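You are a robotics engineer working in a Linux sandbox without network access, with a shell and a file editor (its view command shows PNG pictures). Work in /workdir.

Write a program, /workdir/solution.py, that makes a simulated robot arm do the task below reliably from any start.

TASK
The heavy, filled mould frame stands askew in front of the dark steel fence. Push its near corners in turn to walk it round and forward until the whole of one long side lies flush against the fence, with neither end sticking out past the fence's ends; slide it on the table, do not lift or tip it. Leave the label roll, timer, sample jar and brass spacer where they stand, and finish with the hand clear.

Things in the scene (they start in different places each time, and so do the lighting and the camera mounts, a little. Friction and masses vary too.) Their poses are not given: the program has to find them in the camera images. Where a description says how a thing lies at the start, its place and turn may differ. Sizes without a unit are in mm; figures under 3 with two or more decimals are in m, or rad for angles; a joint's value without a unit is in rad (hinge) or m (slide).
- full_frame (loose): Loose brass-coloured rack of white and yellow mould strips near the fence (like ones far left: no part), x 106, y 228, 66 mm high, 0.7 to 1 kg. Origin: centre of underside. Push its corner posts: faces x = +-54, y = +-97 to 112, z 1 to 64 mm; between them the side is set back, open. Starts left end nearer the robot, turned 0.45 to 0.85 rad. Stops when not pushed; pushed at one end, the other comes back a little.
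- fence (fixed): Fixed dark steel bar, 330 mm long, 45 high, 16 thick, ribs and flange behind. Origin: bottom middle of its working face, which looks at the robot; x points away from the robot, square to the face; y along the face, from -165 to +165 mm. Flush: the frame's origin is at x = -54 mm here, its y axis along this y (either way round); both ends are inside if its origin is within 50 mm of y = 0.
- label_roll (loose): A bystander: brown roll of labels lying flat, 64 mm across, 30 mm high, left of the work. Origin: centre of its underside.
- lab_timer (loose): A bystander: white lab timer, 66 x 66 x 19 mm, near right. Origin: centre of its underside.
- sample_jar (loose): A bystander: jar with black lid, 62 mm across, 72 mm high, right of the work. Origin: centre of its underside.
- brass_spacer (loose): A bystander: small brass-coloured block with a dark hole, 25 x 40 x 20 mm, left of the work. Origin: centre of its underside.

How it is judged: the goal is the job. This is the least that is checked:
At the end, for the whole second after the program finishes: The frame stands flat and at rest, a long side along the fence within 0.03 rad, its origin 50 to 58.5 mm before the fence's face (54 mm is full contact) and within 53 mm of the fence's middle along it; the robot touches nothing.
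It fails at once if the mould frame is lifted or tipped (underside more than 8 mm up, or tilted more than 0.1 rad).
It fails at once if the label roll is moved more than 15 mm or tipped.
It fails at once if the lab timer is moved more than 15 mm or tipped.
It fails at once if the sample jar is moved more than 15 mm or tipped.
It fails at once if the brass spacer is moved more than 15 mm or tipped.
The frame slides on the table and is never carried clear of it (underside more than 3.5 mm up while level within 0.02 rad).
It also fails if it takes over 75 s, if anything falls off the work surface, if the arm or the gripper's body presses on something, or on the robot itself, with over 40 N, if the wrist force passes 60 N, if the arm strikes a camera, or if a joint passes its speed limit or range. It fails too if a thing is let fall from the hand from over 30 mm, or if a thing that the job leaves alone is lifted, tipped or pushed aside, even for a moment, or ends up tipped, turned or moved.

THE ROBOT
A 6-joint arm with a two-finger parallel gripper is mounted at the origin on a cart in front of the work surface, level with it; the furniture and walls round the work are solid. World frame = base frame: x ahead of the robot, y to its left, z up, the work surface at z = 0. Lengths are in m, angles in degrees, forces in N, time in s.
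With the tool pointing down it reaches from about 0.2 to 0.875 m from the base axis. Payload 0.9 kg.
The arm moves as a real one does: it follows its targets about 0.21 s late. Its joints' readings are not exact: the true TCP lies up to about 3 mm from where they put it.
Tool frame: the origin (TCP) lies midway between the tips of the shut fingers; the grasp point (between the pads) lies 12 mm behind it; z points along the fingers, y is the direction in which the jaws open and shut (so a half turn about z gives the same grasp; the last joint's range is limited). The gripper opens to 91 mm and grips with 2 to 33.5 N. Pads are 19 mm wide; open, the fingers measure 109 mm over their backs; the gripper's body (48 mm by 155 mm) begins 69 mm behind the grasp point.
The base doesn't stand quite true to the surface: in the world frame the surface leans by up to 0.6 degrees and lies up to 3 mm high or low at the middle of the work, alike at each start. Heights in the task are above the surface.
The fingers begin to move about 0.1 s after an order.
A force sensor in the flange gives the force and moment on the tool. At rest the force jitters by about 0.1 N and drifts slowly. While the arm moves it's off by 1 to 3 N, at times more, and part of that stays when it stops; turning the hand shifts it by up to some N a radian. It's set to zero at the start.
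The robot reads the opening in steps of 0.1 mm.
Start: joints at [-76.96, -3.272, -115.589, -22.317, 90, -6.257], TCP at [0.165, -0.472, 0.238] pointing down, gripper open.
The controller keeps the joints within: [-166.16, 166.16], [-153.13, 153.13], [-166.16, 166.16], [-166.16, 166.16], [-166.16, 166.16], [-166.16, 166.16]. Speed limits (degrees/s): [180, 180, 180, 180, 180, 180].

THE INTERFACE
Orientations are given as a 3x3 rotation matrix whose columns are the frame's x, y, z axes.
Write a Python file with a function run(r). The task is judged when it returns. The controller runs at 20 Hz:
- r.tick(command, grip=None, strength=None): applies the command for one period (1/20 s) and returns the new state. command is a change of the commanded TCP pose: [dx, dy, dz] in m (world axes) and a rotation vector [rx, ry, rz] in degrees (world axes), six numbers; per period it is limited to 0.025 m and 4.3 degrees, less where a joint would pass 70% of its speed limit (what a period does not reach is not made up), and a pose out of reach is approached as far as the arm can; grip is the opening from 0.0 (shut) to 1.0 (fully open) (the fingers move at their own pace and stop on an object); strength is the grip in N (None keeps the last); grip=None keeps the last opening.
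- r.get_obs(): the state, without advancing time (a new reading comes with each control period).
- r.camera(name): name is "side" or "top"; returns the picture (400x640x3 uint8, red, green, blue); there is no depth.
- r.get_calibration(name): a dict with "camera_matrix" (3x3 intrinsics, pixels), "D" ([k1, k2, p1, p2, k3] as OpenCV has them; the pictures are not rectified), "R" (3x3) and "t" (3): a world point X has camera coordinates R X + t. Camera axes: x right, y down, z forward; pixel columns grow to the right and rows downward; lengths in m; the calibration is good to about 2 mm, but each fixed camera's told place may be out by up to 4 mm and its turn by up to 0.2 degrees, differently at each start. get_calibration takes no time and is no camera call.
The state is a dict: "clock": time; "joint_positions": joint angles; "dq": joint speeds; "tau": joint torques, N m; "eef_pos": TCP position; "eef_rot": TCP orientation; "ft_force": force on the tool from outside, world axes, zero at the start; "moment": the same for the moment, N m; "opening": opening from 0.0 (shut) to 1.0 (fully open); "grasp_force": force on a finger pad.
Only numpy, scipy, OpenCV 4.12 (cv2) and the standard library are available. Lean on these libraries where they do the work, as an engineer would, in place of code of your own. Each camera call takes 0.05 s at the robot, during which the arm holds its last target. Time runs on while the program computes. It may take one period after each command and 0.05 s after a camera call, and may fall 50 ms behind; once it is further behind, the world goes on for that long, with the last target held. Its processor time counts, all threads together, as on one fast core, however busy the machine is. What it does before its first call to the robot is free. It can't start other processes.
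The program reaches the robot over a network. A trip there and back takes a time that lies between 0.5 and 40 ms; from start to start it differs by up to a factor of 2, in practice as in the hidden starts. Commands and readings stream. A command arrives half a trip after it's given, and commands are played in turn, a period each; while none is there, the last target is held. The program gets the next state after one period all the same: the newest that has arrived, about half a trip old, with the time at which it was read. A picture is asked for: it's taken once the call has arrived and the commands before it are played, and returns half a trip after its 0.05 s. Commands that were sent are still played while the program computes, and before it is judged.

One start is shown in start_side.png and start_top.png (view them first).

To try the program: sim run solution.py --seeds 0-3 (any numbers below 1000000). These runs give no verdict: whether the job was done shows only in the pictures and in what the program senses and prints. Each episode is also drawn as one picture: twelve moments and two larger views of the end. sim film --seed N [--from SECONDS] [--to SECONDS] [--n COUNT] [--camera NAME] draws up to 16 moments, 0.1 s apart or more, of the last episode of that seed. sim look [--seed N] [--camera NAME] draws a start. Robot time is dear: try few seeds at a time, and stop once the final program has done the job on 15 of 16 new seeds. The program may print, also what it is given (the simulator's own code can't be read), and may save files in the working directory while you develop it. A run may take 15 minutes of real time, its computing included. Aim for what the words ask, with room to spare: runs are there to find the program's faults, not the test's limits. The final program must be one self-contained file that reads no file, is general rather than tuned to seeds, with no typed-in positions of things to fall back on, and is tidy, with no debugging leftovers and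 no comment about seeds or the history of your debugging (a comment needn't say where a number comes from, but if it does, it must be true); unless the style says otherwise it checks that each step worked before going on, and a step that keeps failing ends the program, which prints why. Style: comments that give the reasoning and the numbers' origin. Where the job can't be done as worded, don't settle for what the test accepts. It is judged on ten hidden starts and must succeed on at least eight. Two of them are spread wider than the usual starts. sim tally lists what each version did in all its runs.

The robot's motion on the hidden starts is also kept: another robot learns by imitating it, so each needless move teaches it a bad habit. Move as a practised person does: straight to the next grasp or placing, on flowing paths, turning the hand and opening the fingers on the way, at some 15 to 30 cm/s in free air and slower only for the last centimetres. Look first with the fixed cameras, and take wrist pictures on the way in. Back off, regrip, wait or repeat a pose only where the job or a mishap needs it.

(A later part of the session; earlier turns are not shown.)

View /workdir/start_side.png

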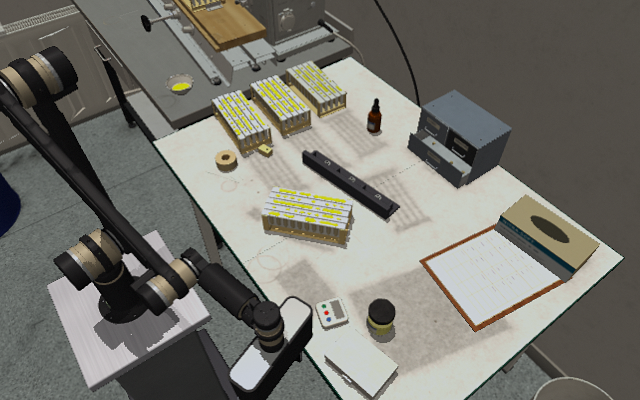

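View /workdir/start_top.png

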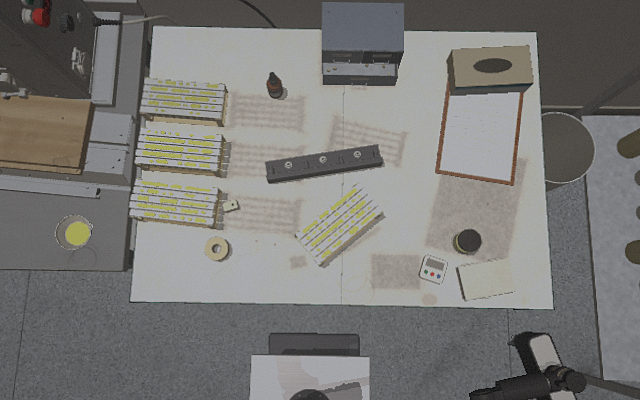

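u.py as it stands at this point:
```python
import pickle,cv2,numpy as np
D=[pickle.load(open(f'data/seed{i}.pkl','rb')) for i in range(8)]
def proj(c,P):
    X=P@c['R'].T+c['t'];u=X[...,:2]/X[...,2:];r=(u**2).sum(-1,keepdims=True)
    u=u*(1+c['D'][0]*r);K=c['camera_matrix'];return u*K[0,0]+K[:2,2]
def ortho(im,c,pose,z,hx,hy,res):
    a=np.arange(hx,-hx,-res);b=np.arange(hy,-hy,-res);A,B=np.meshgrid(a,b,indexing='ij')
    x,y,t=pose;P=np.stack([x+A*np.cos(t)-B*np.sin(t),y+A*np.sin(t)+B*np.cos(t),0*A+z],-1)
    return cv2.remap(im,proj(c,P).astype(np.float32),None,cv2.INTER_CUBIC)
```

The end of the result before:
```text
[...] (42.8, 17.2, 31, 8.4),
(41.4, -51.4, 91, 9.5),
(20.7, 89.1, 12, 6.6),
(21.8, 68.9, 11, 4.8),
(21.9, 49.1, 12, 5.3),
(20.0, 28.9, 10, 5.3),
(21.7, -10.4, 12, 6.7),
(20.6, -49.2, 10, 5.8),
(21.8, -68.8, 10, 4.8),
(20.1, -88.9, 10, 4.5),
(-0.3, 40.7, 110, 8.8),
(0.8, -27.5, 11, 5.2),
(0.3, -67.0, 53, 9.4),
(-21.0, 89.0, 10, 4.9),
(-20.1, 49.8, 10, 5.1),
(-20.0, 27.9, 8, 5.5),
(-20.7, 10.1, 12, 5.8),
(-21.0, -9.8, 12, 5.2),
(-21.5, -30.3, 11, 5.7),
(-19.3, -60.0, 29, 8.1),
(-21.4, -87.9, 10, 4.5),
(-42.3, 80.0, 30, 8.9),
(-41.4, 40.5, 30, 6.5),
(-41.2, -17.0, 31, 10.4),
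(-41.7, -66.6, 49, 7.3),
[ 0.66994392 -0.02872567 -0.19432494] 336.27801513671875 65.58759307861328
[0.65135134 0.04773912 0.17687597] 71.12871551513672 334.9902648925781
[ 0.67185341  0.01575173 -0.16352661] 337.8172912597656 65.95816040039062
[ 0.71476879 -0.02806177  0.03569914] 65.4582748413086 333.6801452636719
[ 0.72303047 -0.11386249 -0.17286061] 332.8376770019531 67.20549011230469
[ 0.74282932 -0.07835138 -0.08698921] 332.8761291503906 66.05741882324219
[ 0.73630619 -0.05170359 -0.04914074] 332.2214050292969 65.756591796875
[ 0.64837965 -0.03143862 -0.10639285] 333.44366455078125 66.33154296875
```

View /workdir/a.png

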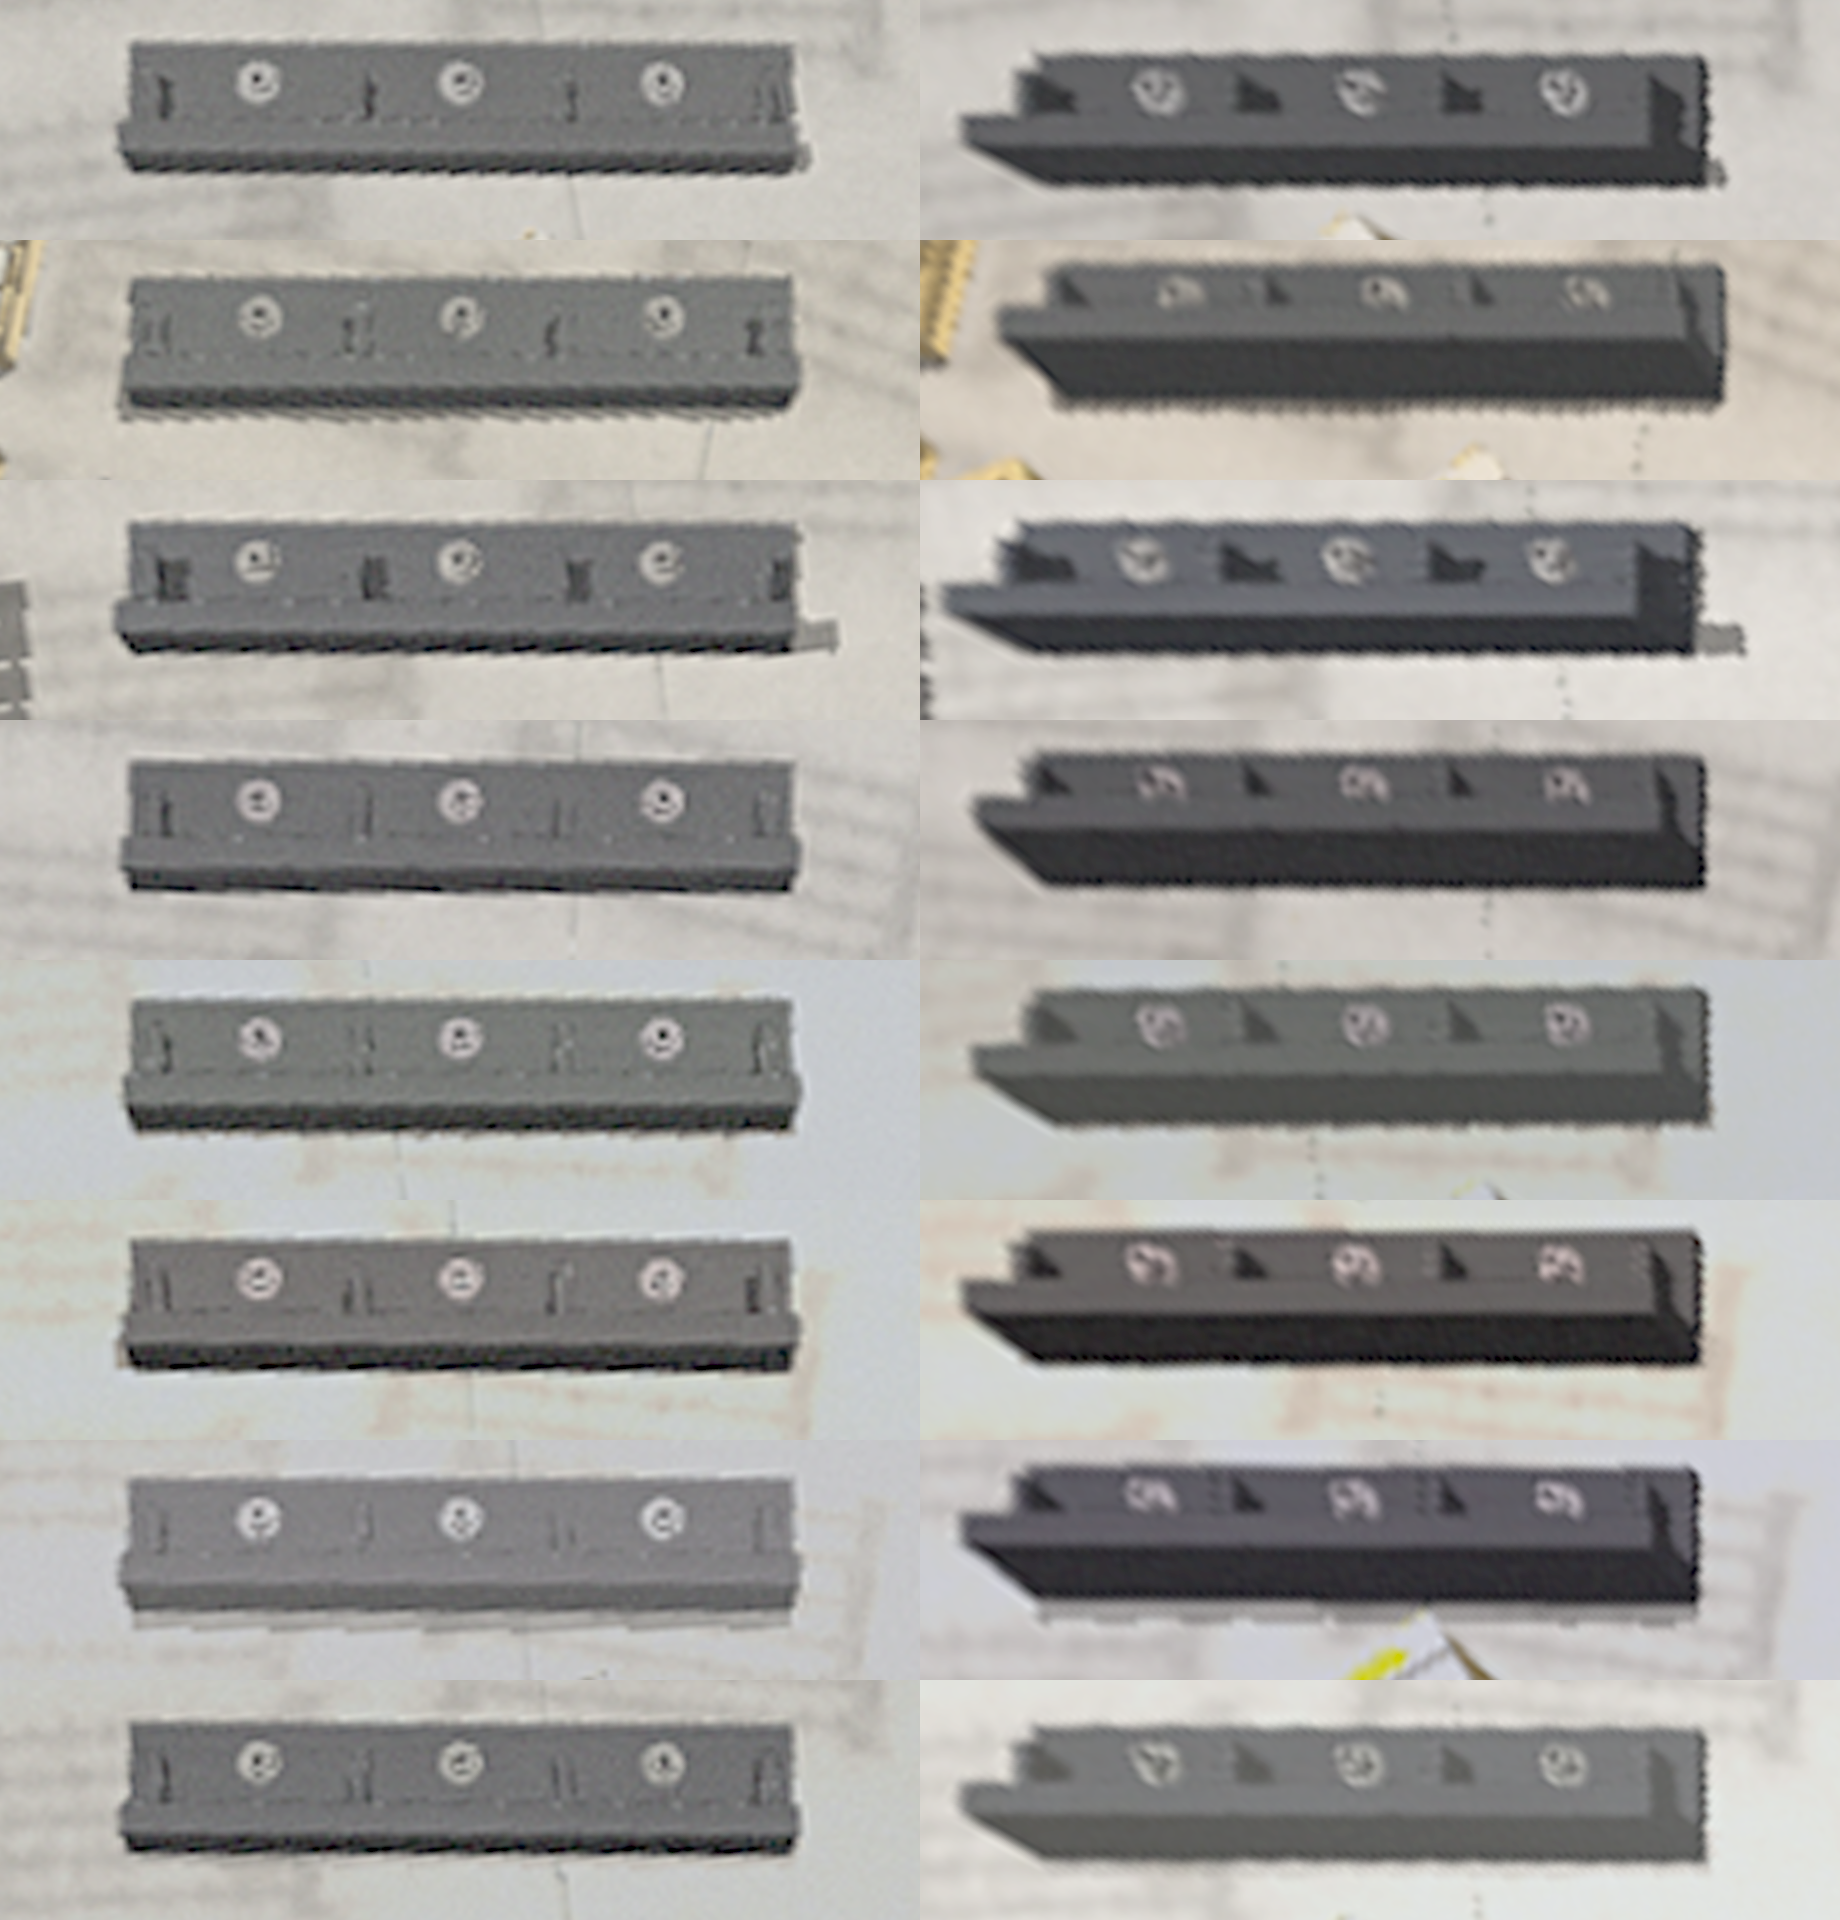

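```bash
cd /workdir; cat > vis.py <<'E'
import cv2
import numpy as np
from scipy.optimize import least_squares

# ---------------------------------------------------------------- geometry
# From the task's description (m).
HALF_W, HALF_L, FRAME_H = 0.054, 0.114, 0.066
POST_IN, POST_OUT = 0.097, 0.112
FENCE_HALF, FENCE_H = 0.165, 0.045

# Measured in rectified top pictures: the three bright screws on the fence's flange.
SCREW_X, SCREW_Z, SCREW_PITCH, SCREW_R = 0.043, 0.008, 0.100, 0.010

# The yellow patches on the frame's top, measured in the mean of eight rectified
# pictures: x, y, length, width (mm, frame's own axes). They are used instead of
# the outline because in bright light the white strips merge with the table.
PATCHES = [
    (41.3, 68.0, 50, 8.9), (42.5, 17.2, 31, 8.4), (41.1, -51.4, 91, 9.5),
    (20.4, 89.1, 12, 6.6), (21.5, 68.9, 11, 4.8), (21.6, 49.1, 12, 5.3),
    (19.7, 28.9, 10, 5.3), (21.4, -10.4, 12, 6.7), (20.3, -49.2, 10, 5.8),
    (21.5, -68.8, 10, 4.8), (19.8, -88.9, 10, 4.5), (-0.6, 40.7, 110, 8.8),
    (0.5, -27.5, 11, 5.2), (0.0, -67.0, 53, 9.4), (-21.3, 89.0, 10, 4.9),
    (-20.4, 49.8, 10, 5.1), (-20.3, 27.9, 8, 5.5), (-21.0, 10.1, 12, 5.8),
    (-21.3, -9.8, 12, 5.2), (-21.8, -30.3, 11, 5.7), (-19.6, -60.0, 29, 8.1),
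    (-21.7, -87.9, 10, 4.5), (-42.6, 80.0, 30, 8.9), (-41.7, 40.5, 30, 6.5),
    (-41.5, -17.0, 31, 10.4), (-42.0, -66.6, 49, 7.3)]


class Failure(Exception):
    """A step did not work and trying again will not help."""


def place(pose, pts):
    """Points given in the axes of a planar pose (x, y, yaw), in its parent's axes."""
    c, s = np.cos(pose[2]), np.sin(pose[2])
    return np.asarray(pts) @ np.array([[c, s], [-s, c]]) + pose[:2]


def compose(a, b):
    return np.append(place(a, b[:2]), a[2] + b[2])


def invert(a):
    return np.append(-place(np.array([0, 0, -a[2]]), a[:2]), -a[2])


def grid(half_x, half_y, step):
    """Points of a rectangle about the origin; rows run along x, columns along y."""
    nx, ny = round(half_x / step), round(half_y / step)
    return np.stack(np.mgrid[-nx:nx + 1, -ny:ny + 1], -1) * step


# ------------------------------------------------------------------ vision
class View:
    """One picture, read at points of horizontal planes in the world."""

    def __init__(self, image, calibration):
        self.cal = calibration
        # The light's colour and strength vary, so work relative to the white table,
        # which fills most of the middle of both cameras' pictures.
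        white = np.median(image[130:290:4, 200:450:4].reshape(-1, 3), axis=0)
        self.rgb = image.astype(np.float32) / white.astype(np.float32)
        red, self.grey, blue = cv2.split(self.rgb)
        self.yellow = (np.minimum(red, self.grey) - blue) / (self.grey + 0.1)

    def read(self, channel, xy, z):
        R, K = np.asarray(self.cal["R"]), np.asarray(self.cal["camera_matrix"])
        p = xy @ R[:, :2].T + (R[:, 2] * z + self.cal["t"])
        u = p[..., :2] / p[..., 2:]
        # cv2.projectPoints is too slow for whole grids; these lenses only have k1.
        u *= 1 + self.cal["D"][0] * (u * u).sum(-1, keepdims=True)
        pixels = (u * K.diagonal()[:2] + K[:2, 2]).astype(np.float32)
        return cv2.remap(channel, pixels, None, cv2.INTER_LINEAR)


def pattern(points, blur):
    """How yellow the frame's top is (0 to 1) at points in its own axes."""
    out = np.zeros(points.shape[:-1], np.float32)
    for x, y, length, width in np.array(PATCHES) / 1000:
        along = np.maximum(abs(points[..., 1] - y) - (length - width) / 2, 0)
        inside = width / 2 - np.hypot(points[..., 0] - x, along)
        out = np.maximum(out, 0.5 + 0.5 * np.tanh(inside / blur), dtype=np.float32)
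    return out


TOP_GRID = grid(0.048, 0.104, 0.002)
TOP_PATTERN = pattern(TOP_GRID, 0.002)


def fit_frame(view, guess, flip):
    """Refine the frame's pose. Returns pose, correlation and the share of the top seen."""
    model = TOP_PATTERN[::flip, ::flip]
    yellow = cv2.GaussianBlur(view.yellow, (0, 0), 0.6)
    # The arm is nearly black; leave out what it hides, and a rim round that.
    lit = cv2.erode((cv2.blur(view.grey, (3, 3)) > 0.4).astype(np.float32), np.ones((3, 3)))
    seen = view.read(lit, place(guess, TOP_GRID), FRAME_H) > 0.99
    if seen.mean() < 0.2:
        return guess, 0.0, seen.mean()
    want = (model[seen] - model[seen].mean()) / model[seen].std()
    unit = np.array([0.001, 0.001, 0.01])

    def misfit(q):
        got = view.read(yellow, place(guess + q * unit, TOP_GRID), FRAME_H)[seen]
        return (got - got.mean()) / (got.std() + 1e-6) - want

    def slope(q):  # steps of 0.5 mm: cv2.remap resolves only 1/32 pixel
        return np.stack([misfit(q + d) - misfit(q - d) for d in 0.5 * np.eye(3)], 1)

    fit = least_squares(misfit, np.zeros(3), slope, method="lm", ftol=1e-3, max_nfev=10)
    return guess + fit.x * unit, 1 - np.mean(fit.fun ** 2) / 2, seen.mean()


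def search_frame(view, centre, reach, turns, flips):
    """Best match of the pattern within `reach` (x, y) of a pose, over `turns` about it."""
    step = 0.004
    small = grid(0.048, 0.104, step)
    area = grid(0.048 + reach[0], 0.104 + reach[1], step)
    model = cv2.blur(TOP_PATTERN, (3, 3))[::2, ::2]
    yellow = cv2.GaussianBlur(view.yellow, (0, 0), 0.8)
    best = (-1, None, None)
    for turn in turns:
        pose = centre + [0, 0, turn]
        flat = view.read(yellow, place(pose, area), FRAME_H)
        for flip in flips:
            match = cv2.matchTemplate(flat, model[::flip, ::flip].copy(), cv2.TM_CCOEFF_NORMED)
            _, score, _, (col, row) = cv2.minMaxLoc(match)
            if score > best[0]:
                best = (score, compose(pose, np.append(area[row, col] - small[0, 0], 0)), flip)
    return best[1:]


def find_fence(view):
    """The fence's pose: the dark bar of the right size, then its screws and top edge."""
    step, middle = 0.002, np.array([0.65, 0.0, 0.0])
    area = place(middle, grid(0.3, 0.45, step))
    dark = (view.read(view.rgb, area, FENCE_H / 2).max(-1) < 0.6).astype(np.uint8)
    dark = cv2.morphologyEx(dark, cv2.MORPH_CLOSE, np.ones((3, 3)))
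    dark = cv2.morphologyEx(dark, cv2.MORPH_OPEN, np.ones((7, 7)))
    for outline in cv2.findContours(dark, cv2.RETR_EXTERNAL, cv2.CHAIN_APPROX_SIMPLE)[0]:
        (col, row), (length, width), angle = cv2.minAreaRect(outline)
        if length < width:
            length, width, angle = width, length, angle - 90
        if 0.30 < length * step < 0.39 and 0.045 < width * step < 0.11:
            yaw = np.radians((90 - angle) % 180 - 90)
            rough = np.append(area[0, 0] + np.array([row, col]) * step, yaw)
            break
    else:
        raise Failure("no fence in the top picture")
    return rough
E
cat > t3.py <<'E'
from u import D,pickle
from vis import *
import time
np.set_printoptions(precision=4,suppress=True)
for d in D:
  v=View(*d['top']); s=View(*d['side'])
  r=find_fence(v); f=compose(r,np.array([-.03,0,0]))
  sc=[]
  for y in(-.1,0,.1):
    c=place(f,[.043,y])
    for _ in range(4):
      g=grid(.016,.016,.001); w=np.clip((v.read(v.grey,g+c,.008)-np.median(v.read(v.grey,g+c,.008)))/.15-.3,0,1)*(np.hypot(g[...,0],g[...,1])<.015)
      c=c+(g*w[...,None]).sum((0,1))/w.sum()
    sc.append(c)
  sc=np.array(sc); dd=sc[2]-sc[0]; f=compose(np.append(sc.mean(0),np.arctan2(-dd[0],dd[1])),np.array([-.043,0,0]))
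  out=[]
  for z,x0,hw,vv in((.045,0,.005,v),(0,0,.005,v),(.008,.06,.006,v),(.045,0,.012,s)):
    g=grid(hw,.15,.0005)[:, 1:]+[x0,0]
    I=np.log(vv.read(vv.grey,place(f,g),z)+.02).reshape(len(g),6,-1).mean(2)
    G=np.diff(I,axis=0)*(-1 if z==0 else 1); G=np.clip(G-.4*G.max(0),0,None)
    e=(G*(g[1:,:1,0]-.00025)).sum(0)/G.sum(0); y=g[0,:,1].reshape(6,-1).mean(1)
    p=np.polyfit(y,e,1); out+=[p[1]*1e3,p[0]*1e3]
  t=time.time();g,fl=search_frame(v,compose(f,np.array([-.17,0,0])),(.12,.12),np.arange(.2,1.15,.05),(1,-1));t1=time.time()
  p,c,se=fit_frame(v,g,fl);t2=time.time()
  g2,_=search_frame(s,p,(.016,.016),[0],[fl]);p2,c2,_=fit_frame(s,g2,fl)
  print(np.round(out,1),round(np.hypot(*dd),4),compose(invert(f),p),fl,round(c,2),round(se,2),round(c2,2),(p2-p)*1e3,round(t1-t,3),round(t2-t1,3))
E
python3 t3.py
```

```text
[-1.6 -0.2  0.5 -1.2 62.8 -2.3 -9.  -2.3] 0.2008 [-0.1582  0.0096  0.7425] 1 0.97 1.0 0.95 [-5.4812  2.4565 -1.9084] 0.014 0.012
[-2.2 -0.2 -0.5 -0.1 62.1  0.9  0.7  2.7] 0.2011 [-0.1761 -0.0166  0.6136] 1 0.96 1.0 0.95 [ 4.9636 -6.1796 -2.5292] 0.013 0.012
[-2.2  0.1  0.5 -1.9 62.6 -1.4 -3.8 -2.3] 0.2008 [-0.166  -0.002   0.4728] 1 0.97 1.0 0.95 [-0.0635  7.7327  0.2845] 0.013 0.016
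[-1.5 -1.5  0.5 -0.3 62.5  0.1 -1.4  2.2] 0.2007 [-0.1834 -0.0163  0.513 ] 1 0.97 1.0 0.95 [ 1.5755  2.1648 -2.1438] 0.013 0.012
[-1.9  1.9 -0.   2.3 62.3  1.3  1.7 -1.7] 0.1997 [-0.1647 -0.0191  0.517 ] 1 0.96 1.0 0.96 [ 3.5215 -0.7518  2.5226] 0.013 0.012
[-2.1  0.2  0.8  1.2 62.3  0.4 -0.7 -0.9] 0.1997 [-0.1843 -0.019   0.4665] 1 0.96 1.0 0.96 [1.741  3.9328 1.3531] 0.013 0.012
[-1.2 -0.7 -0.4  0.1 62.8 -0.2  0.9  4.3] 0.2009 [-0.1526 -0.0055  0.5816] 1 0.97 1.0 0.95 [ 3.9804  6.1887 -5.168 ] 0.012 0.012
[-2.5 -1.4  0.4 -3.1 62.4  0.  -5.8 -1.4] 0.2009 [-0.1768  0.0071  0.7796] 1 0.96 1.0 0.95 [-3.0454  3.4105 -2.104 ] 0.013 0.014
```

```bash
cd /workdir; python3 - <<'E'
s=open('vis.py').read()
s=s.replace("SCREW_X, SCREW_Z, SCREW_PITCH, SCREW_R = 0.043, 0.008, 0.100, 0.010","SCREW_X, SCREW_Z, SCREW_PITCH = 0.0438, 0.008, 0.100")
s=s.replace("then its screws and top edge","then its three screws")
s=s.replace('''    return rough
''','''    # Shadows shift the outline by some mm; the screws are free of that. They lie
    # about 13 mm behind the middle of the outline.
    patch = grid(0.018, 0.018, 0.001)
    disc = np.linalg.norm(patch, axis=-1) < 0.018
    screws = place(rough, [(0.013, k * SCREW_PITCH) for k in (-1, 0, 1)])
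    for screw in screws:
        for radius in (0.016, 0.016, 0.014, 0.014, 0.014):
            grey = view.read(view.grey, patch + screw, SCREW_Z)
            weight = np.clip((grey - np.median(grey[disc])) / 0.15 - 0.3, 0, 1)
            weight *= np.linalg.norm(patch, axis=-1) < radius
            screw += (patch * weight[..., None]).sum((0, 1)) / (weight.sum() + 1e-6)
    span = screws[2] - screws[0]
    if (abs(np.linalg.norm(span) - 2 * SCREW_PITCH) > 0.005
            or np.linalg.norm(screws[1] - screws.mean(0)) > 0.002):
        raise Failure("the fence's screws are not where its outline puts them")
    flange = np.append(screws.mean(0), np.arctan2(-span[0], span[1]))
    return compose(flange, np.array([-SCREW_X, 0, 0]))
''')
open('vis.py','w').write(s)
E
cat > e1_body.py <<'E'
from scipy.spatial.transform import Rotation as Rot
import pickle
def run(r):
    cal={n:r.get_calibration(n) for n in('top','side')}
    v=View(r.camera('top'),cal['top']); s=View(r.camera('side'),cal['side'])
    f=find_fence(v)
    g,fl=search_frame(v,compose(f,np.array([-.17,0,0])),(.12,.12),np.arange(.2,1.15,.05),(1,-1))
    p,_,_=fit_frame(v,g,fl); g2,_=search_frame(s,p,(.016,.016),[0],[fl]);p2,_,_=fit_frame(s,g2,fl)
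    off=np.append((p2-p)[:2]/2,0)
    o=r.get_obs(); S=dict(pos=o['eef_pos'].copy(),R=o['eef_rot'].copy(),p=p); log=[]; ims=[]
    def tick(pos,yaw,tag):
        R=Rot.from_euler('z',yaw).as_matrix()@np.diag([1,-1,-1.])
        o=r.tick(np.r_[pos-S['pos'],Rot.from_matrix(R@S['R'].T).as_rotvec(degrees=True)],grip=0)
        S.update(pos=np.array(pos),R=R,yaw=yaw); log.append(('t',tag,o,np.array(pos),yaw)); return o
    def go(pos,yaw,T,tag='go'):
        a=S['pos'];y0=np.arctan2(S['R'][1,0],S['R'][0,0]);n=int(T*20)
        for i in range(1,n+1):
            u=i/n;u=u*u*(3-2*u);tick(a+(np.array(pos)-a)*u,y0+(yaw-y0)*u,tag)
    def look(tag,save=False):
        im=r.camera('top');v=View(im,cal['top']);q,c,se=fit_frame(v,S['p'],fl);S['p']=q
        log.append(('v',tag,r.get_obs(),q+off,c,se))
        if save:ims.append((tag,im,r.camera('side'),r.get_obs()))
        return q+off
    Z=.028
    for k,(side,phi) in enumerate(PL):
        q=S['p']+off; a=place(q,[-.054-.03,side*.103])
        if k==0: go([*a,.13],q[2],2.5)
        else: go([*place(q,[-.095,-side*.1]),Z],q[2],.8);go([*place(q,[-.095,side*.1]),Z],q[2],1.2)
        go([*a,Z],q[2],1.); go(S['pos'],q[2],.4); look(k,True); f0=r.get_obs()['ft_force']
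        for i in range(220):
            q=S['p']+off; rel=compose(invert(f+off),q)
            gap=-place(rel,[.054,side*.112])[0]
            sp=.002 if gap>.012 else .0005
            ang=q[2]-side*phi
            o=tick(S['pos']+[sp*np.cos(ang),sp*np.sin(ang),0],S['yaw']+np.clip(q[2]-S['yaw'],-.03,.03),k)
            if i%3==2: look(k,i%45==44)
            if np.linalg.norm((o['ft_force']-f0)[:2])>14 or -side*rel[2]>.45:break
        go(S['pos'],S['yaw'],.5,k);look(k,True)
    pickle.dump((log,ims,f+off,cal,off),open('/workdir/data/e1.pkl','wb'))
PL=[(1,0),(-1,0.0),(1,0.5),(-1,0.5)]
E
cat vis.py e1_body.py > e1.py; sim run e1.py --seeds 0; ls pics
```

```text
seed 0: ran (37.19 s, 0.06 s of it while the program computed)
  peaks (forces smoothed over 0.04 s; joint_speed as a share of its limit): {'wrist_N': 29.32, 'joint_speed': 0.32}
seed 0 drawn, picture: /workdir/pics/film_9_0.png
1 run
film_9_0.png
```

View /workdir/pics/film_9_0.png

```bash
cd /workdir; cat > a1.py <<'E'
from vis import *
import pickle
np.set_printoptions(precision=1,suppress=True,linewidth=200)
log,ims,f,cal,off=pickle.load(open('data/e1.pkl','rb'))
n=0
for e in log:
  if e[0]=='t': cmd=e[3]
  else:
    _,tag,o,q,c,se=e; rel=compose(invert(f),q); n+=1
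    gaps=-place(rel,[[.054,.112],[.054,-.112]])[:,0]*1e3
    F=place(np.array([0,0,-q[2]]),o['ft_force'][:2])
    if n%2==0 or gaps.min()<3:print(tag,'%.2f'%o['clock'],rel*1e3,'gap',gaps,'tcp',place(invert(q),o['eef_pos'][:2])*1e3,'%.1f'%(o['eef_pos'][2]*1e3),'lag',(cmd-o['eef_pos'])*1e3,'F',F,'%.1f'%o['ft_force'][2],'%.2f %.2f'%(c,se))
t=[np.vstack([cv2.resize(a[80:330,200:450],None,fx=1.5,fy=1.5),cv2.resize(b[50:300,170:420],None,fx=1.5,fy=1.5)]) for _,a,b,_ in ims][:10]
t+=[t[0]*0]*(10-len(t))
cv2.imwrite('a.png',np.vstack([np.hstack(t[:5]),np.hstack(t[5:])])[...,::-1])
E
python3 a1.py
```

View /workdir/a.png

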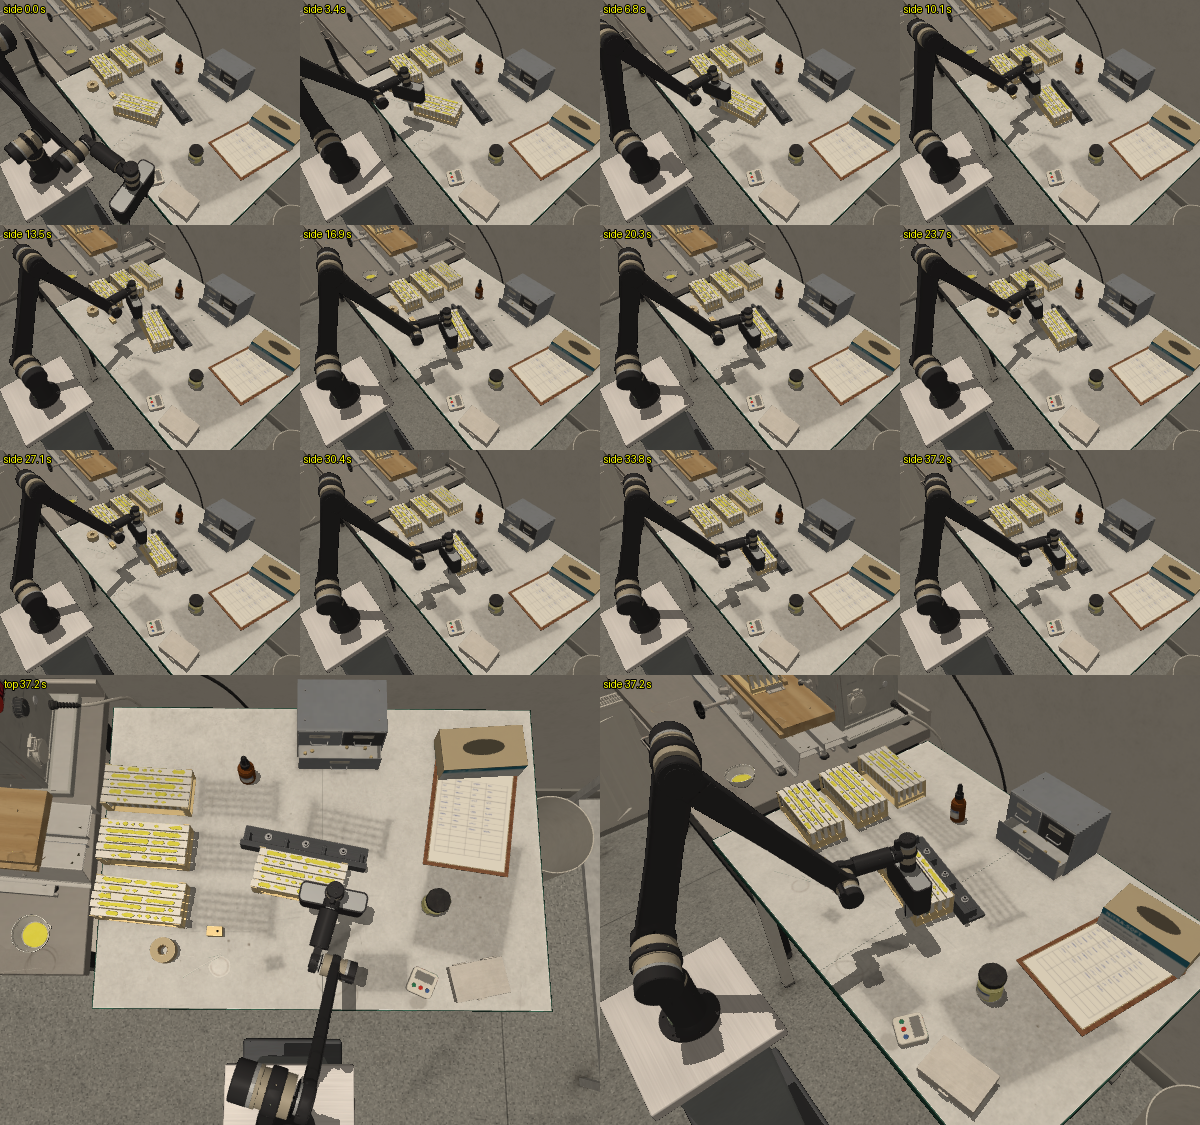

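```text
0 4.39 [-157.3    9.7  740.1] gap [193.   41.9] tcp [-84.4 101. ] 29.2 lag [ 4.3  4.8 -1.2] F [-16.3  -2.1] -0.3 0.96 0.99
0 4.83 [-157.4    9.6  742.3] gap [193.3  41.9] tcp [-71.7 101.8] 29.7 lag [ 4.2  4.1 -1.7] F [-16.3  -2.3] -0.6 0.90 0.98
0 5.27 [-155.2   10.4  717.5] gap [188.1  40.9] tcp [-65. 101.] 29.4 lag [ 4.7  4.4 -1.4] F [-17.8  -2.5] 0.5 0.91 0.96
0 5.71 [-148.7   12.2  650.2] gap [173.5  37.9] tcp [-65.1 100.6] 29.5 lag [ 4.5  3.1 -1.5] F [-16.9  -3.6] -0.8 0.90 0.96
0 6.15 [-142.2   13.2  590.5] gap [159.7  35. ] tcp [-64.7  99.6] 29.8 lag [ 4.2  3.3 -1.8] F [-16.5  -2.7] -0.3 0.90 0.96
0 6.58 [-135.4   13.5  532.5] gap [145.7  32. ] tcp [-64.8  99.4] 29.8 lag [ 4.5  3.3 -1.8] F [-16.4  -3.1] -0.1 0.89 0.96
0 7.03 [-128.5   13.5  472. ] gap [131.3  29.4] tcp [-64.7  99.4] 29.8 lag [ 4.5  3.  -1.8] F [-15.8  -3.7] -0.3 0.89 0.96
0 7.47 [-121.8   13.2  413.3] gap [117.3  27.4] tcp [-64.3  99.2] 29.8 lag [ 4.4  2.7 -1.8] F [-15.1  -3.8] 0.0 0.89 0.96
0 7.97 [-114.9   12.4  352.2] gap [102.9  25.6] tcp [-64.4  99. ] 29.8 lag [ 4.4  2.4 -1.8] F [-15.  -4.] 0.3 0.88 0.97
0 8.41 [-108.4   11.3  294.9] gap [89.3 24.2] tcp [-64.2  98.9] 29.8 lag [ 4.8  2.2 -1.8] F [-14.4  -4.1] 0.6 0.88 0.97
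0 8.85 [-101.8    9.8  234.1] gap [75.3 23.3] tcp [-64.1  98.6] 29.8 lag [ 4.8  1.9 -1.8] F [-13.8  -4. ] 0.1 0.88 0.97
0 9.29 [-95.4   8.1 173.5] gap [61.5 22.9] tcp [-63.9  98.5] 29.8 lag [ 4.6  1.2 -1.8] F [-12.4  -4.7] 0.2 0.88 0.97
0 9.73 [-89.4   6.1 115. ] gap [48.6 22.9] tcp [-63.4  98. ] 29.7 lag [ 4.7  1.1 -1.7] F [-12.1  -4.5] -0.1 0.88 0.97
0 10.17 [-82.9   3.2  55.1] gap [35.2 22.9] tcp [-63.6  97.8] 29.7 lag [ 4.8  1.  -1.7] F [-11.8  -4.1] -0.1 0.88 0.97
0 10.61 [-76.8  -0.   -4.6] gap [22.3 23.4] tcp [-63.4  97.8] 29.7 lag [ 4.7  0.8 -1.7] F [-10.8  -4.9] -0.2 0.88 0.96
0 11.12 [-70.7  -3.6 -67.5] gap [ 9.3 24.4] tcp [-63.5  97.7] 29.7 lag [ 4.4  0.5 -1.7] F [-10.8  -5.2] -0.6 0.88 0.96
0 11.56 [ -67.4   -5.8 -101.5] gap [ 2.3 25. ] tcp [-64.   97.7] 29.8 lag [ 1.1  1.1 -1.8] F [-9.9 -4.3] -0.2 0.89 0.97
0 11.78 [ -66.6   -6.3 -109.6] gap [ 0.7 25.2] tcp [-64.1  97.7] 29.8 lag [ 1.1  1.1 -1.8] F [-9.4 -4.1] -0.2 0.89 0.97
0 11.99 [ -66.4   -6.5 -112. ] gap [ 0.2 25.2] tcp [-64.3  97.9] 29.7 lag [ 2.2  0.6 -1.7] F [-17.1  -6.2] 6.7 0.89 0.97
0 12.22 [ -66.4   -6.5 -112. ] gap [ 0.2 25.2] tcp [-64.3  98. ] 29.6 lag [ 3.6  0.1 -1.6] F [-24.4  -8.8] 12.7 0.89 0.97
0 12.83 [ -66.4   -6.5 -112.1] gap [ 0.2 25.3] tcp [-64.3  98. ] 29.6 lag [ 4.  -0.1 -1.6] F [-29.7 -11. ] 17.5 0.89 0.97
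1 16.38 [ -66.3   -6.3 -112.2] gap [ 0.1 25.2] tcp [ -83.5 -104.5] 29.7 lag [-0.1  1.4 -1.7] F [-8.4 -5.1] -0.3 0.90 0.97
1 16.66 [ -66.3   -6.3 -112.2] gap [ 0.1 25.2] tcp [ -81.7 -104.5] 29.7 lag [ 3.9  0.2 -1.7] F [-8.4 -4.8] -0.1 0.90 0.97
1 16.88 [ -66.4   -6.3 -112.8] gap [ 0.1 25.3] tcp [ -75.9 -104.7] 29.7 lag [ 4.2  0.1 -1.7] F [-7.5 -5.1] 0.0 0.89 0.96
1 17.10 [ -66.4   -6.3 -112.8] gap [ 0.1 25.3] tcp [ -70.2 -104.6] 29.7 lag [ 4.5 -0.1 -1.7] F [-7.9 -4.7] 0.1 0.89 0.95
1 17.32 [ -66.3   -6.3 -111.3] gap [ 0.2 25.1] tcp [ -64.4 -104.7] 29.7 lag [ 4.5  0.1 -1.7] F [-10.1  -5.1] 0.6 0.84 0.94
1 17.54 [-64.7  -6.4 -87. ] gap [ 1.2 20.7] tcp [ -62.8 -104.7] 29.6 lag [ 5.2  1.4 -1.6] F [-10.   -5.1] 0.7 0.83 0.94
1 17.76 [-62.1  -5.9 -53.2] gap [ 2.2 14.1] tcp [ -63. -104.] 29.5 lag [ 5.4  2.  -1.5] F [-10.6  -5.3] 0.4 0.83 0.94
1 17.98 [-59.1  -4.7 -22.7] gap [2.6 7.7] tcp [ -62.7 -102.9] 29.4 lag [ 5.   1.5 -1.4] F [-10.6  -5.5] -0.1 0.83 0.94
1 18.20 [-56.4  -3.1   5.1] gap [2.9 1.8] tcp [ -63.8 -102.3] 29.5 lag [ 1.9  1.7 -1.5] F [-10.6  -6.2] -1.1 0.83 0.93
1 18.42 [-55.6  -2.5  12.9] gap [3.  0.1] tcp [ -64.5 -102.5] 29.5 lag [ 2.5  1.6 -1.5] F [-19.3  -6.7] 7.0 0.83 0.94
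1 18.64 [-55.6  -2.5  12.9] gap [3.  0.1] tcp [ -64.5 -102.7] 29.4 lag [ 4.1  1.5 -1.4] F [-28.4  -6.5] 15.0 0.83 0.94
1 19.21 [-55.6  -2.5  12.8] gap [3.  0.1] tcp [ -64.6 -102.8] 29.4 lag [ 4.1  1.6 -1.4] F [-32.2  -6.6] 17.9 0.83 0.94
2 22.75 [-55.6  -2.8  13.3] gap [3.1 0.1] tcp [-83.6 101.8] 29.7 lag [-0.   1.6 -1.7] F [-9.2 -4.9] -0.4 0.90 1.00
2 23.03 [-55.6  -2.8  13.3] gap [3.1 0.1] tcp [-83.3 101.9] 29.7 lag [ 0.8  0.6 -1.7] F [-9.5 -5.2] -0.1 0.90 1.00
2 23.26 [-55.6  -2.8  13.3] gap [3.1 0.1] tcp [-82.2 101.5] 29.7 lag [ 0.9  0.2 -1.7] F [-9.5 -5.1] -0.1 0.90 1.00
2 23.48 [-55.6  -2.8  13.3] gap [3.1 0.1] tcp [-80.8 100.4] 29.7 lag [ 0.9  0.6 -1.7] F [-9.3 -5.1] -0.2 0.90 0.99
2 23.69 [-55.6  -2.8  13.3] gap [3.1 0.1] tcp [-79.4  99.5] 29.7 lag [ 0.9  0.8 -1.7] F [-9.8 -5.5] -0.0 0.90 0.99
2 23.92 [-55.6  -2.8  13.3] gap [3.1 0.1] tcp [-78.   98.7] 29.8 lag [ 0.8  0.9 -1.8] F [-9.3 -5.2] -0.4 0.90 0.99
2 24.13 [-55.6  -2.8  13.3] gap [3.1 0.1] tcp [-76.8  98. ] 29.7 lag [ 0.9  0.9 -1.7] F [-9.1 -4.9] -0.5 0.89 0.99
2 24.35 [-55.6  -2.8  13.3] gap [3.1 0.1] tcp [-75.4  97.3] 29.8 lag [ 0.9  0.9 -1.8] F [-9.  -5.1] -0.2 0.89 0.99
2 24.57 [-55.6  -2.8  13.3] gap [3.1 0.1] tcp [-74.1  96.6] 29.8 lag [ 0.8  0.9 -1.8] F [-9.2 -4.9] -0.2 0.90 0.98
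2 24.79 [-55.6  -2.8  13. ] gap [3.  0.1] tcp [-72.8  95.8] 29.7 lag [ 0.9  0.9 -1.7] F [-9.8 -5. ] -0.0 0.89 0.98
2 25.02 [-55.5  -2.7  12.8] gap [3.  0.1] tcp [-71.5  95. ] 29.7 lag [ 0.8  0.9 -1.7] F [-9.5 -4.9] -0.1 0.90 0.97
2 25.23 [-55.5  -2.7  12.8] gap [3.  0.1] tcp [-70.2  94.3] 29.7 lag [ 0.9  0.9 -1.7] F [-9.2 -5.3] -0.3 0.89 0.97
2 25.45 [-55.5  -2.7  12.8] gap [3.  0.1] tcp [-68.9  93.6] 29.8 lag [ 0.9  0.8 -1.8] F [-9.3 -4.9] -0.2 0.89 0.97
2 25.68 [-55.6  -2.7  13.3] gap [3.1 0.1] tcp [-67.5  92.9] 29.7 lag [ 0.8  0.9 -1.7] F [-9.4 -4.9] 0.0 0.89 0.97
2 25.89 [-55.6  -2.7  13.4] gap [3.1 0.1] tcp [-66.2  92.2] 29.7 lag [ 0.9  0.8 -1.7] F [-9.5 -4.8] 0.1 0.89 0.96
2 26.11 [-55.6  -2.7  13.4] gap [3.1 0.1] tcp [-64.9  91.6] 29.7 lag [ 0.9  0.8 -1.7] F [-9.4 -5. ] 0.7 0.89 0.96
2 26.40 [-55.3  -2.8   9.8] gap [2.4 0.2] tcp [-64.6  91.5] 29.7 lag [ 1.1 -0.  -1.7] F [-11.1  -4.1] 0.9 0.89 0.95
2 26.62 [-54.7  -3.1   4.4] gap [1.2 0.2] tcp [-64.5  90.5] 29.4 lag [ 1.2  0.1 -1.4] F [-11.1  -4.1] -0.1 0.89 0.95
2 26.84 [-54.3  -3.5  -0.1] gap [0.2 0.3] tcp [-64.7  90.2] 29.3 lag [ 1.9 -0.3 -1.3] F [-16.6  -4.1] 4.4 0.89 0.95
2 27.06 [-54.2  -3.5  -0.1] gap [0.2 0.3] tcp [-64.7  90.2] 29.3 lag [ 3.  -1.3 -1.3] F [-21.8  -4.6] 8.5 0.89 0.95
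2 27.73 [-54.2  -3.5  -0.1] gap [0.2 0.3] tcp [-64.7  90.3] 29.2 lag [ 3.8 -1.9 -1.2] F [-28.3  -5.4] 13.8 0.89 0.95
3 31.27 [-54.2  -3.2  -0.8] gap [0.1 0.3] tcp [ -83.6 -104.8] 29.7 lag [-0.1  1.5 -1.7] F [-8.9 -5.1] -0.1 0.90 0.97
3 31.56 [-54.2  -3.2  -0.9] gap [0.1 0.3] tcp [ -83.1 -104.9] 29.7 lag [ 0.9  2.1 -1.7] F [-9.1 -5.1] 0.1 0.90 0.98
3 31.77 [-54.2  -3.2  -1. ] gap [0.1 0.3] tcp [ -82.  -104.8] 29.8 lag [ 1.2  2.7 -1.8] F [-9.1 -5.1] 0.1 0.90 0.97
3 31.99 [-54.2  -3.2  -1. ] gap [0.1 0.3] tcp [ -80.7 -103.5] 29.7 lag [ 1.1  2.2 -1.7] F [-8.8 -5.2] -0.1 0.89 0.97
3 32.22 [-54.2  -3.2  -1. ] gap [0.1 0.3] tcp [ -79.3 -102.3] 29.7 lag [ 1.   1.7 -1.7] F [-9.1 -5.2] -0.1 0.89 0.97
3 32.43 [-54.2  -3.2  -1. ] gap [0.1 0.3] tcp [ -78.  -101.7] 29.7 lag [ 1.   1.8 -1.7] F [-9.1 -5.2] -0.3 0.89 0.96
3 32.66 [-54.2  -3.2  -1. ] gap [0.1 0.3] tcp [ -76.7 -101. ] 29.7 lag [ 1.   1.8 -1.7] F [-8.9 -5.5] -0.2 0.88 0.96
3 32.88 [-54.3  -3.2  -1.6] gap [0.1 0.4] tcp [ -75.3 -100.4] 29.7 lag [ 1.1  1.8 -1.7] F [-9.4 -5.5] -0.0 0.88 0.96
3 33.09 [-54.2  -3.2  -1. ] gap [0.1 0.3] tcp [-74.1 -99.7] 29.7 lag [ 1.1  1.9 -1.7] F [-9.3 -5.1] 0.2 0.88 0.95
3 33.32 [-54.2  -3.2  -0.2] gap [0.1 0.2] tcp [-72.8 -98.9] 29.7 lag [ 1.   1.9 -1.7] F [-9.  -5.3] 0.2 0.88 0.95
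3 33.53 [-54.1  -3.2   0.7] gap [0.2 0. ] tcp [-71.7 -98.2] 29.7 lag [ 1.1  1.9 -1.7] F [-9.3 -5.2] -0.0 0.87 0.94
3 33.75 [-54.1  -3.2   0.7] gap [0.2 0. ] tcp [-70.4 -97.5] 29.7 lag [ 1.1  2.  -1.7] F [-9.  -5.2] -0.4 0.86 0.94
3 33.98 [-54.1  -3.2   0.7] gap [0.2 0. ] tcp [-69.  -96.7] 29.8 lag [ 1.   1.9 -1.8] F [-9.2 -5.6] -0.2 0.85 0.94
3 34.19 [-54.2  -3.2   0.1] gap [0.2 0.1] tcp [-67.7 -96.1] 29.7 lag [ 1.1  2.  -1.7] F [-9.2 -5.3] -0.2 0.84 0.94
3 34.41 [-54.2  -3.2  -0.7] gap [0.1 0.3] tcp [-66.2 -95.5] 29.7 lag [ 1.1  2.  -1.7] F [-8.9 -5.2] -0.2 0.83 0.93
3 34.63 [-54.2  -3.2  -1.1] gap [0.1 0.3] tcp [-64.8 -94.8] 29.7 lag [ 1.   2.  -1.7] F [-9.2 -5.2] 0.1 0.82 0.92
3 34.92 [-54.2  -3.1  -0.2] gap [0.1 0.2] tcp [-64.5 -94.9] 29.6 lag [ 2.   2.6 -1.6] F [-15.4  -5.2] 5.1 0.82 0.92
3 35.14 [-54.2  -3.1  -0.2] gap [0.1 0.2] tcp [-64.4 -94.8] 29.4 lag [ 3.4  3.1 -1.4] F [-22.1  -5.1] 10.8 0.82 0.92
3 35.76 [-54.2  -3.1  -0.2] gap [0.1 0.2] tcp [-64.3 -94.9] 29.3 lag [ 3.8  3.3 -1.3] F [-27.6  -5.3] 15.5 0.82 0.92
```

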